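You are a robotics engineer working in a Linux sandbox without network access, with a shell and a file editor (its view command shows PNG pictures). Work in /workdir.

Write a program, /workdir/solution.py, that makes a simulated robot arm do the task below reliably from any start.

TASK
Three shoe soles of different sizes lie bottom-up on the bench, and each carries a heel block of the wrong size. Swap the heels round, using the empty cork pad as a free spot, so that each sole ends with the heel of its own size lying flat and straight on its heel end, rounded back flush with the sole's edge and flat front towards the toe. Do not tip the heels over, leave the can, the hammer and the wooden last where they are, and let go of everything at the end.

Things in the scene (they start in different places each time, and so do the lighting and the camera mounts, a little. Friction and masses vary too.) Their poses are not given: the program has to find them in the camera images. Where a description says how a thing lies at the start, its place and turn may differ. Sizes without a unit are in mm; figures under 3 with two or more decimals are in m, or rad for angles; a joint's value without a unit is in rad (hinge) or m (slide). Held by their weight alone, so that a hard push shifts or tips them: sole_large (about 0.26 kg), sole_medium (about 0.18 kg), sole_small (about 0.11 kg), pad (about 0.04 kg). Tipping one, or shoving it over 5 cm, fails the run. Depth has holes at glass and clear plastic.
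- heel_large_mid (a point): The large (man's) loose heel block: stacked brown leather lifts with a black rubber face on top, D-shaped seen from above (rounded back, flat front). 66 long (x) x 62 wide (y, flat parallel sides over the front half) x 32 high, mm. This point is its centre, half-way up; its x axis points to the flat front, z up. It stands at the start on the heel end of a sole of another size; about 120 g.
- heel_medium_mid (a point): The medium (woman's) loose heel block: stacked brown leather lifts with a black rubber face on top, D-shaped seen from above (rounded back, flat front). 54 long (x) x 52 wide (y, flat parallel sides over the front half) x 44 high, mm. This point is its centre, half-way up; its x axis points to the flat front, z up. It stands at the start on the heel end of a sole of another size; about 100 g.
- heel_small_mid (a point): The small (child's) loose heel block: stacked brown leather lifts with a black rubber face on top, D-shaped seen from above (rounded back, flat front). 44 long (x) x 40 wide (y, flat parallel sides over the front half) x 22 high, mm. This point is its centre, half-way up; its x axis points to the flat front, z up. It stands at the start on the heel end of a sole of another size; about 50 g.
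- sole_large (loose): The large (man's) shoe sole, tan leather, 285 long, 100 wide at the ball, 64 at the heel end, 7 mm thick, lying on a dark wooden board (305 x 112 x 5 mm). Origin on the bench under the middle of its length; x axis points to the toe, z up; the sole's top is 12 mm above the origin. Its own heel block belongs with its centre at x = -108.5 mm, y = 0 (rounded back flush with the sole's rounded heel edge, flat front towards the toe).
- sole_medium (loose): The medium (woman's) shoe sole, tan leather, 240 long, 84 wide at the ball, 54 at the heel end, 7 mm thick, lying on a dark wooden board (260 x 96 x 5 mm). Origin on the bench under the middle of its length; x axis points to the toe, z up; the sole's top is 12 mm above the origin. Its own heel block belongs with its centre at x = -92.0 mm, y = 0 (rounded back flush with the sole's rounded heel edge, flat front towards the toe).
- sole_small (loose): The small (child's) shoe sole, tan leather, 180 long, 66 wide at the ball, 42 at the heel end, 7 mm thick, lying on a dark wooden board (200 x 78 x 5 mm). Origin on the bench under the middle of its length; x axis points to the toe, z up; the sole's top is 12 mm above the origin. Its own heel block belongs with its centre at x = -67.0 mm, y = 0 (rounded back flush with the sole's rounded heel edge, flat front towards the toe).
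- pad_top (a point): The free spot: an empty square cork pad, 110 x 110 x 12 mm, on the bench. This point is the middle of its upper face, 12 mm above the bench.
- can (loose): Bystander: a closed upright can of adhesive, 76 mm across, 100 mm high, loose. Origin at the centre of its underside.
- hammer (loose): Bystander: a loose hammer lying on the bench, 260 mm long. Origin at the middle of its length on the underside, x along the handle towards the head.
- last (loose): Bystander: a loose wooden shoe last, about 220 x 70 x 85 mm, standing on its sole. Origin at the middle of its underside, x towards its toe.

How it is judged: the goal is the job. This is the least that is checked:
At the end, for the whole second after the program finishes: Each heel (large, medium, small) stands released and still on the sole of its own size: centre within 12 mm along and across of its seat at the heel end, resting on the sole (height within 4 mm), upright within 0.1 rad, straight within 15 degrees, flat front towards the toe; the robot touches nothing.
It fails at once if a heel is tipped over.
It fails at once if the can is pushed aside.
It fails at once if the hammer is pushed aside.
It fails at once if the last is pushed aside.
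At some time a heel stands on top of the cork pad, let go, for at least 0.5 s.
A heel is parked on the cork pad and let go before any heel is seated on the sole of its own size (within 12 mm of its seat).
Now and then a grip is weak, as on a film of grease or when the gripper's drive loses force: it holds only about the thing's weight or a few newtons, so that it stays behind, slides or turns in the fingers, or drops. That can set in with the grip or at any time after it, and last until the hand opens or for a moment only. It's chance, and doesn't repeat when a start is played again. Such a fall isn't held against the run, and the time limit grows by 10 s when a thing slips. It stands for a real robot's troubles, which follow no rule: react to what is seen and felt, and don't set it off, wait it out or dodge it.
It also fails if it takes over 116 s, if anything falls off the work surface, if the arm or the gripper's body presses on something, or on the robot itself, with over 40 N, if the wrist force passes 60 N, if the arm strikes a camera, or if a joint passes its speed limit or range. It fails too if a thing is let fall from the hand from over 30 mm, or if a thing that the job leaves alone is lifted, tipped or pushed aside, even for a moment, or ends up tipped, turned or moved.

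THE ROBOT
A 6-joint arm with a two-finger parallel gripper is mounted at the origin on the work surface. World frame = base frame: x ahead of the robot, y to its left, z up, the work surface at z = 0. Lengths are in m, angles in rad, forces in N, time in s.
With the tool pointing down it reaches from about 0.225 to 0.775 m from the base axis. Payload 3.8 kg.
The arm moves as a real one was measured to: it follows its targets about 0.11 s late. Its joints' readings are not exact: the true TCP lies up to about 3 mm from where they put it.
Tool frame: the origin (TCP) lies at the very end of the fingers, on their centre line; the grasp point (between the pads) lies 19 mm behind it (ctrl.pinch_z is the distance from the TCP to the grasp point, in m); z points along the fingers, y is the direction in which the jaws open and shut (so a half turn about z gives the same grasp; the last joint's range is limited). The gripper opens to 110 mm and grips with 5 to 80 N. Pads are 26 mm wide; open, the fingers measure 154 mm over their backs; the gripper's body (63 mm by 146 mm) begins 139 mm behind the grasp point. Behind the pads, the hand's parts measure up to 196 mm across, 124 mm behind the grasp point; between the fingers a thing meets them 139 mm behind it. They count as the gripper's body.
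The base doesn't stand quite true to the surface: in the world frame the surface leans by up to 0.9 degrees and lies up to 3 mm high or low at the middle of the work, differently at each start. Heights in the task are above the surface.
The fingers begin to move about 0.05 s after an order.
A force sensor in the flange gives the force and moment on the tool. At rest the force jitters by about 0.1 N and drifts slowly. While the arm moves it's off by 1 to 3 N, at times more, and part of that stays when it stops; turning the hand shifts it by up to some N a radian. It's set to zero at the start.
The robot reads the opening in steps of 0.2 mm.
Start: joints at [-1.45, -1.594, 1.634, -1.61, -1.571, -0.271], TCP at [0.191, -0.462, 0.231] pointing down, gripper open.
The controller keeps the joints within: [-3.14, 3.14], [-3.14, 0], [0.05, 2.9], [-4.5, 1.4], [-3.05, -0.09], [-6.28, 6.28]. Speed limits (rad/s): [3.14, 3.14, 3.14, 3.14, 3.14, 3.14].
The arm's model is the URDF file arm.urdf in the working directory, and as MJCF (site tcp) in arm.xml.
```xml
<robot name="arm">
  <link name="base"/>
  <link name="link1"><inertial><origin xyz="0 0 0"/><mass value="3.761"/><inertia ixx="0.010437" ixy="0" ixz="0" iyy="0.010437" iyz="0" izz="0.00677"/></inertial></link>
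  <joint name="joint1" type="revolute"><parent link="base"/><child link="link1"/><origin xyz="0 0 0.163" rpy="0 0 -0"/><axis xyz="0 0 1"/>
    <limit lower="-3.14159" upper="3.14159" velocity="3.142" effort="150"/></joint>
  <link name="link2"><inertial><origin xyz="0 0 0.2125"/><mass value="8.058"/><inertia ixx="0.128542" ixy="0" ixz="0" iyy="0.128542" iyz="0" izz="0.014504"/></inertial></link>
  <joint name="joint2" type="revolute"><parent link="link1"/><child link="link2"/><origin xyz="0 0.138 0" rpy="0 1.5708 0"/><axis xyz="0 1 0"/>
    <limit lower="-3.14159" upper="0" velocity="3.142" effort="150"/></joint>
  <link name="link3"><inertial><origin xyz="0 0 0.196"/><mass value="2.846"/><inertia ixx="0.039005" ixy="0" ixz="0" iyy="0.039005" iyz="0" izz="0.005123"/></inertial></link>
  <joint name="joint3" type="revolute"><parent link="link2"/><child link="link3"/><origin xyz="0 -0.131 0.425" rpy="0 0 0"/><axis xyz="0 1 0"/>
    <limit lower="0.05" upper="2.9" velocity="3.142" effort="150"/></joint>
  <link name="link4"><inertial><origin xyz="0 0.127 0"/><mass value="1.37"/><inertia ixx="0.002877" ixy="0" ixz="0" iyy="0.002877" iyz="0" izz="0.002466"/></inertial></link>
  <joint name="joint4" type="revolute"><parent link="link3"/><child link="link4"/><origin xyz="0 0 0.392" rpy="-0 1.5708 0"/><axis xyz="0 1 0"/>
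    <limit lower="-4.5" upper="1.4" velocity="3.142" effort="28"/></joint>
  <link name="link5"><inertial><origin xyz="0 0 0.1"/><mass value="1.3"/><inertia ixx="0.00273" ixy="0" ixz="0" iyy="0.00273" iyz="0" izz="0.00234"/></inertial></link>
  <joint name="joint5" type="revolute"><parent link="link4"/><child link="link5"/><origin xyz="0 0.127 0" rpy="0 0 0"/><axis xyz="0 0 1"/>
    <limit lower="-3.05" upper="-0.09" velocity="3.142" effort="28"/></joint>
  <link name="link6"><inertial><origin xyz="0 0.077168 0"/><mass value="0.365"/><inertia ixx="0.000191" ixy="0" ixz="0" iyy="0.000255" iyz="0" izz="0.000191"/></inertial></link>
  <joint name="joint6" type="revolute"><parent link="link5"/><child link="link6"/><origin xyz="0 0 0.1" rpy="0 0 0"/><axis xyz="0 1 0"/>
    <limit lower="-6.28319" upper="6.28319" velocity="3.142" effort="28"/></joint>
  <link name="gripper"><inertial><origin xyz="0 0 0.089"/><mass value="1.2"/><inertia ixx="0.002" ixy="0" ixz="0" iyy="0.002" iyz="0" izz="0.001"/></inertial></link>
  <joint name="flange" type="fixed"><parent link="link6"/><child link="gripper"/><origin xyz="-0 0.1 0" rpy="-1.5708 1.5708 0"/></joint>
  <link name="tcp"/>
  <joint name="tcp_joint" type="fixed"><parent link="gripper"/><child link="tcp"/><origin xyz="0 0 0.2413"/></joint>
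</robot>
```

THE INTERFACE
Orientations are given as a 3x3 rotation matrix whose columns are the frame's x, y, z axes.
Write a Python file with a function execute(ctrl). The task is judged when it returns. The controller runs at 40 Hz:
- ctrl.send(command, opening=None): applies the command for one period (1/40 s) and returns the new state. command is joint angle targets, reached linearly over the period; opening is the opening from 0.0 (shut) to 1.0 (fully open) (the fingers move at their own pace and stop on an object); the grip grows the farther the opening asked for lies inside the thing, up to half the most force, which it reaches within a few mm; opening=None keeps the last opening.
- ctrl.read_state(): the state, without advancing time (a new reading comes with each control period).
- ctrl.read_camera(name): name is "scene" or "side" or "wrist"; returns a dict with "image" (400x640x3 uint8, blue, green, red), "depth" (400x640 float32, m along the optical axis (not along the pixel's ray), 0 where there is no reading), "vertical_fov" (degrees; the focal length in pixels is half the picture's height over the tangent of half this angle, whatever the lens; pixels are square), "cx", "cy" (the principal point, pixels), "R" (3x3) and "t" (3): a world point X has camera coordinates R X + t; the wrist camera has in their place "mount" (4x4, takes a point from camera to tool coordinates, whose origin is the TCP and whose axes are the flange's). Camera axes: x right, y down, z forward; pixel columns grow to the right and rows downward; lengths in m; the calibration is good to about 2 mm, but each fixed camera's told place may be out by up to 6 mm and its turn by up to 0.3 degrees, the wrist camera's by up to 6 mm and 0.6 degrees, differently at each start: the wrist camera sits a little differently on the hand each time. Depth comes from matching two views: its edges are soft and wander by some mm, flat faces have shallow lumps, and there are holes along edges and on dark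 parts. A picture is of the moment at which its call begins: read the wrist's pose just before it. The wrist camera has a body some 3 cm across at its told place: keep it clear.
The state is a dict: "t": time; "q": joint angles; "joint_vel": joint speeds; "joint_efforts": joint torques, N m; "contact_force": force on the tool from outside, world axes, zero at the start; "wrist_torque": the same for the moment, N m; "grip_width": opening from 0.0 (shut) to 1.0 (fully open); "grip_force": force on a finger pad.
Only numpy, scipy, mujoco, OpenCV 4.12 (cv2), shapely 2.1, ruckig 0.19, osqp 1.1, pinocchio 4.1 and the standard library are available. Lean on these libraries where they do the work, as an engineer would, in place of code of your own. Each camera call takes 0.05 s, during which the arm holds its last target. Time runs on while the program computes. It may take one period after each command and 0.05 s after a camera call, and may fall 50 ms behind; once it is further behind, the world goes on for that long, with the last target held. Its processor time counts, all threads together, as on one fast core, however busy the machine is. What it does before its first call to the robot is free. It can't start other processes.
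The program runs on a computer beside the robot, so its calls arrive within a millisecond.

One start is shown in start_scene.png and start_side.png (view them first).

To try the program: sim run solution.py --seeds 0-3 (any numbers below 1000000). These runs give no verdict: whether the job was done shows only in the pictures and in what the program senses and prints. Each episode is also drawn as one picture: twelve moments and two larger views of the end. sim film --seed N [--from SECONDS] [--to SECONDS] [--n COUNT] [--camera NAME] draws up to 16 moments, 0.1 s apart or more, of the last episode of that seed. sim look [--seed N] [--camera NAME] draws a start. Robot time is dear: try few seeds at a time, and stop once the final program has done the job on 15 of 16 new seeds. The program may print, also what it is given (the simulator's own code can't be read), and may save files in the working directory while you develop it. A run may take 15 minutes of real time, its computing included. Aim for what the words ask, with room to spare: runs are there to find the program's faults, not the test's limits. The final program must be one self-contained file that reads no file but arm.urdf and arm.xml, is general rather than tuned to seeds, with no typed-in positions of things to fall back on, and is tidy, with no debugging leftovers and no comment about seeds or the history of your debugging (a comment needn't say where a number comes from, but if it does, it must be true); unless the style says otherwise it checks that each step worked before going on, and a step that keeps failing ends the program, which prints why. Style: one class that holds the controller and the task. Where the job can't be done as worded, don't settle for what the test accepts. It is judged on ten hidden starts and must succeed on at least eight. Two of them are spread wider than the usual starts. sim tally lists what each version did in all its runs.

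View /workdir/start_scene.png

View /workdir/start_side.png

```bash
cd /workdir; ls -la; cat arm.xml; sim --help; nproc; python -V
```

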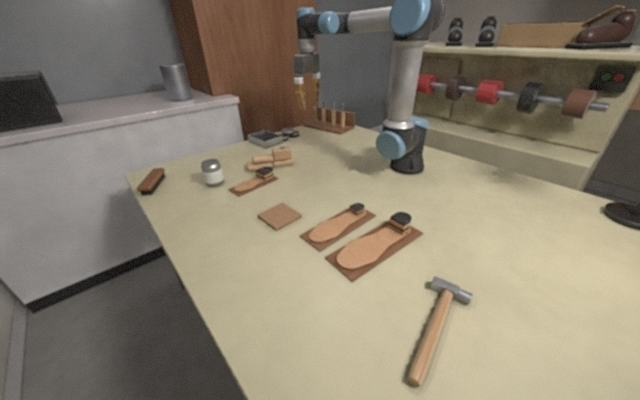

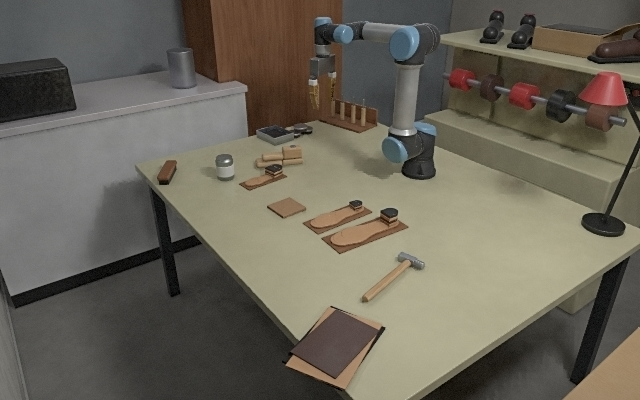

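```text
total 680
drwxr-xr-x  3 agent agent   4096 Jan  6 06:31 .
drwxr-xr-x 23 root  root    4096 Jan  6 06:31 ..
-rw-r--r--  1 agent agent   2853 Jan  1  1970 arm.urdf
-rw-r--r--  1 agent agent   1907 Jan  1  1970 arm.xml
drwxr-xr-x  2 agent agent   4096 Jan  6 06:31 pics
-rw-r--r--  1 agent agent 328519 Jan  1  1970 start_scene.png
-rw-r--r--  1 agent agent 342832 Jan  1  1970 start_side.png
<mujoco model="arm">
  <compiler angle="radian" eulerseq="XYZ"/>
  <worldbody>
    <body name="link1" pos="0 0 0.163" euler="0 0 -0">
      <joint name="joint1" axis="0 0 1" range="-3.14159 3.14159" armature="2.93"/>
      <inertial pos="0 0 0" mass="3.761" fullinertia="0.010437 0.010437 0.00677 0 0 0"/>
      <body name="link2" pos="0 0.138 0" euler="0 1.5708 0">
        <joint name="joint2" axis="0 1 0" range="-3.14159 0" armature="2.94"/>
        <inertial pos="0 0 0.2125" mass="8.058" fullinertia="0.128542 0.128542 0.014504 0 0 0"/>
        <body name="link3" pos="0 -0.131 0.425" euler="0 0 0">
          <joint name="joint3" axis="0 1 0" range="0.05 2.9" armature="2.6"/>
          <inertial pos="0 0 0.196" mass="2.846" fullinertia="0.039005 0.039005 0.005123 0 0 0"/>
          <body name="link4" pos="0 0 0.392" euler="-0 1.5708 0">
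            <joint name="joint4" axis="0 1 0" range="-4.5 1.4" armature="0.307"/>
            <inertial pos="0 0.127 0" mass="1.37" fullinertia="0.002877 0.002877 0.002466 0 0 0"/>
            <body name="link5" pos="0 0.127 0" euler="0 0 0">
              <joint name="joint5" axis="0 0 1" range="-3.05 -0.09" armature="0.302"/>
              <inertial pos="0 0 0.1" mass="1.3" fullinertia="0.00273 0.00273 0.00234 0 0 0"/>
              <body name="link6" pos="0 0 0.1" euler="0 0 0">
                <joint name="joint6" axis="0 1 0" range="-6.28319 6.28319" armature="0.292"/>
                <inertial pos="0 0.077168 0" mass="0.365" fullinertia="0.000191 0.000255 0.000191 0 0 0"/>
                <body name="gripper" pos="-0 0.1 0" euler="-1.5708 1.5708 0">
                  <inertial pos="0 0 0.089" mass="1.2" diaginertia="0.002 0.002 0.001"/>
                  <site name="tcp" pos="0 0 0.2413"/>
                </body>
              </body>
            </body>
          </body>
        </body>
      </body>
    </body>
  </worldbody>
</mujoco>usage: sim [-h] {run,look,film,tally} ...

positional arguments:
  {run,look,film,tally}

options:
  -h, --help            show this help message and exit
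4
Python 3.13.15
```

```bash
cd /workdir; sim run --help; sim look --help; sim film --help; for s in 1 2 3 4 5 6; do sim look --seed $s --camera side; done; ls pics
```

```text
usage: sim run [-h] [--seeds SEEDS] [--film] program

positional arguments:
  program

options:
  -h, --help     show this help message and exit
  --seeds SEEDS
  --film
usage: sim look [-h] [--seed SEED] [--camera CAMERA]

options:
  -h, --help       show this help message and exit
  --seed SEED
  --camera CAMERA
usage: sim film [-h] [--seed SEED] [--from START] [--to STOP] [--n N]
                [--camera CAMERA]

options:
  -h, --help       show this help message and exit
  --seed SEED
  --from START
  --to STOP
  --n N
  --camera CAMERA
picture: /workdir/pics/look_1.png
picture: /workdir/pics/look_2.png
picture: /workdir/pics/look_3.png
picture: /workdir/pics/look_4.png
picture: /workdir/pics/look_5.png
picture: /workdir/pics/look_6.png
look_1.png
look_2.png
look_3.png
look_4.png
look_5.png
look_6.png
```

```bash
cd /workdir; for s in 7 8 9 10 11 12; do sim look --seed $s --camera side >/dev/null; done; python -c "
import cv2,numpy as np
im=[cv2.imread(f'pics/look_{i}.png') for i in range(1,13)]
print(im[0].shape)
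cv2.imwrite('pics/m.png',np.vstack([np.hstack(im[i:i+3]) for i in range(0,12,3)]))"
```

View /workdir/pics/m.png

```text
(400, 640, 3)
```

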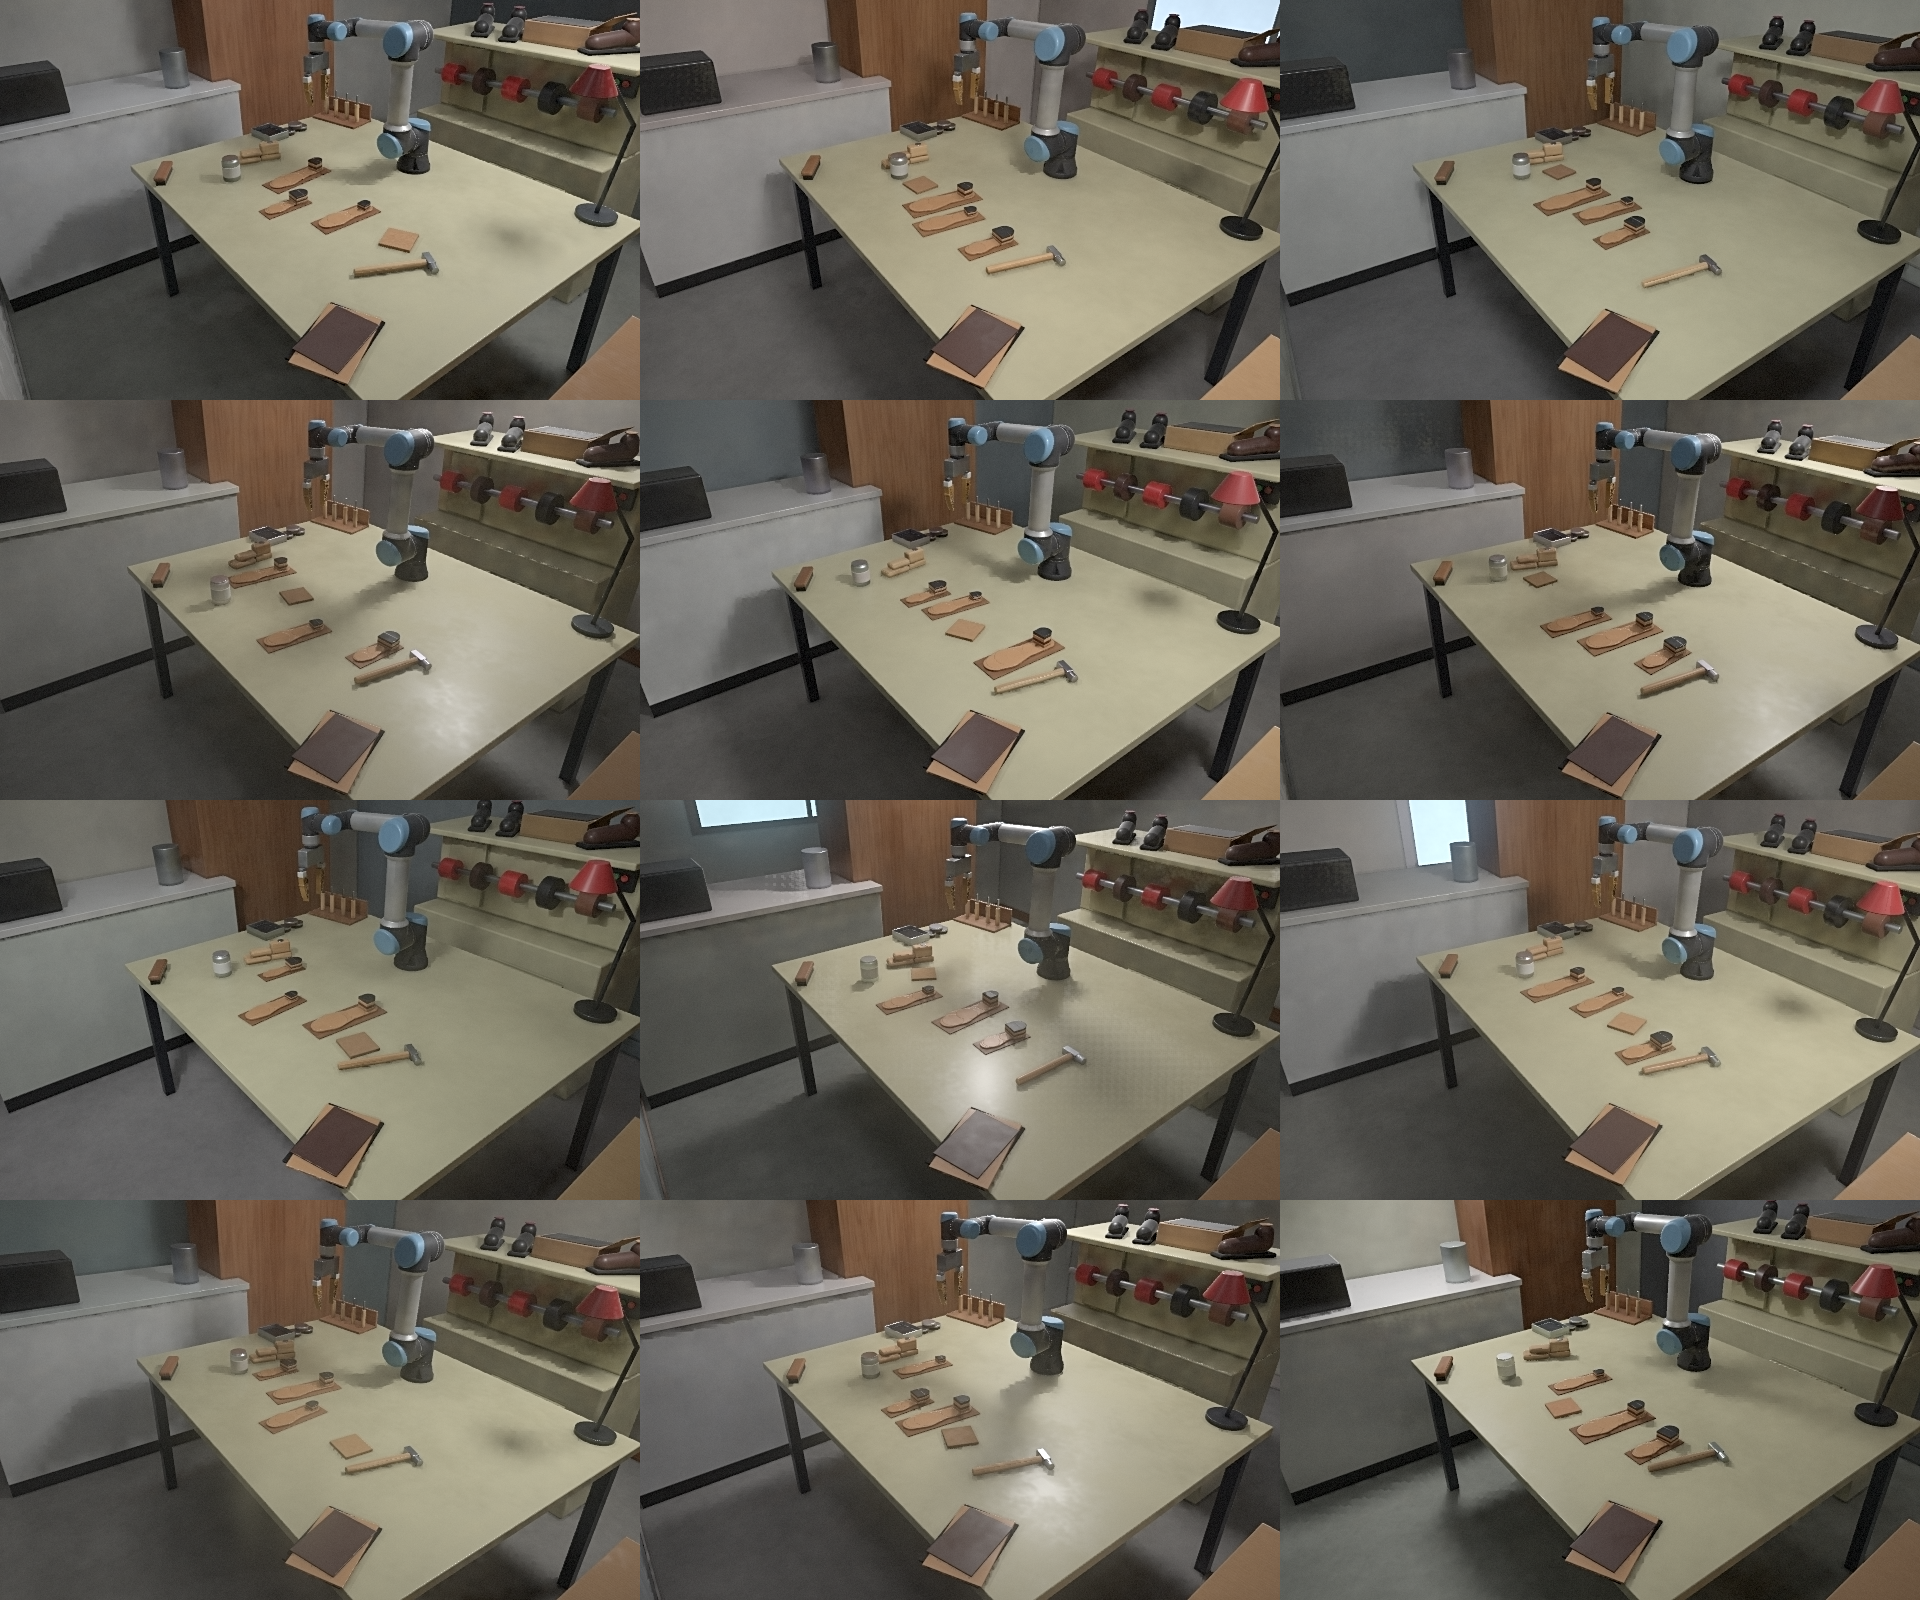

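```bash
cd /workdir; mkdir -p data; cat > probe0.py <<'E'
import numpy as np, pickle
def execute(ctrl):
    s=ctrl.read_state(); print(s, ctrl.pinch_z, [a for a in dir(ctrl) if not a.startswith('_')])
    d={n:ctrl.read_camera(n) for n in ('scene','side','wrist')}
    for n in d: print(n,{k:v for k,v in d[n].items() if k not in('image','depth')})
    pickle.dump((s,d),open('data/p0.pkl','wb'))
E
sim run probe0.py --seeds 8
python -c "
import pickle,cv2,numpy as np
s,d=pickle.load(open('data/p0.pkl','rb'))
r=[]
for n in d:
    z=d[n]['depth']; c=cv2.applyColorMap(np.uint8(np.clip(z/(2 if n!='wrist' else .6),0,1)*255),cv2.COLORMAP_TURBO); c[z==0]=0
    r.append(np.hstack([d[n]['image'],c]))
cv2.imwrite('pics/m.png',np.vstack(r))
import mujoco
m=mujoco.MjModel.from_xml_path('arm.xml');D=mujoco.MjData(m);D.qpos[:]=s['q'];mujoco.mj_kinematics(m,D);print(D.site_xpos,D.site_xmat.reshape(3,3))
"
```

View /workdir/pics/m.png

```text
seed 8: ran (1.45 s)
  peaks (forces smoothed over 0.04 s; joint_speed as a share of its limit): {'wrist_N': 0.02, 'joint_speed': 0.0}
  printed:
    {'t': 0.0, 'q': array([-1.450296, -1.594296,  1.633788, -1.610292, -1.570788, -0.271284]), 'joint_vel': array([-0.00038044,  0.00032647, -0.00050427,  0.00069862, -0.00024782,
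            0.00015432]), 'joint_efforts': array([ 1.45766143e-01, -2.36456271e+01, -2.45710960e+01, -2.80577726e+00,
            1.33792122e-02, -1.52044500e-03]), 'contact_force': array([0., 0., 0.]), 'wrist_torque': array([-0.00474659,  0.00166236,  0.00100797]), 'grip_force': 0.0, 'grip_width': 1.0005520361990952} 0.0189 ['IKError', 'pinch_z', 'read_camera', 'read_state', 'send']
    scene {'vertical_fov': 72.31609885884782, 'cx': 319.09050914807756, 'cy': 199.1029694946791, 'R': array([[-0.76278444,  0.64652363, -0.01292686],
           [ 0.31619354,  0.35546616, -0.87958255],
           [-0.56407584, -0.67501927, -0.47557065]]), 't': array([ 0.39651353, -0.1106229 ,  1.26839572])}
    side {'vertical_fov': 44.15754533274187, 'cx': 319.578258795942, 'cy': 192.46290069869207, 'R': array([[-0.8021687 ,  0.59708847,  0.00327747],
           [ 0.27513872,  0.37450019, -0.88546501],
           [-0.52992836, -0.70939056, -0.46469449]]), 't': array([ 0.42268386, -0.07981887,  2.23544224])}
    wrist {'vertical_fov': 51.389219268989265, 'cx': 323.20332236744474, 'cy': 199.0156695946069, 'mount': array([[ 8.21651654e-04,  9.78740579e-01,  2.05100471e-01,
            -6.87673444e-02],
           [-9.99999548e-01,  7.05856822e-04,  6.37738991e-04,
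             2.44390549e-02],
           [ 4.79409463e-04, -2.05100903e-01,  9.78740716e-01,
            -2.21875077e-01],
           [ 0.00000000e+00,  0.00000000e+00,  0.00000000e+00,
             1.00000000e+00]])}
1 run
[[ 0.19093757 -0.46210644  0.23110405]] [[-3.81834754e-01  9.24230610e-01  1.12197507e-05]
 [ 9.24230610e-01  3.81834754e-01  6.05008168e-06]
 [ 1.30757994e-06  1.26797685e-05 -1.00000000e+00]]
```

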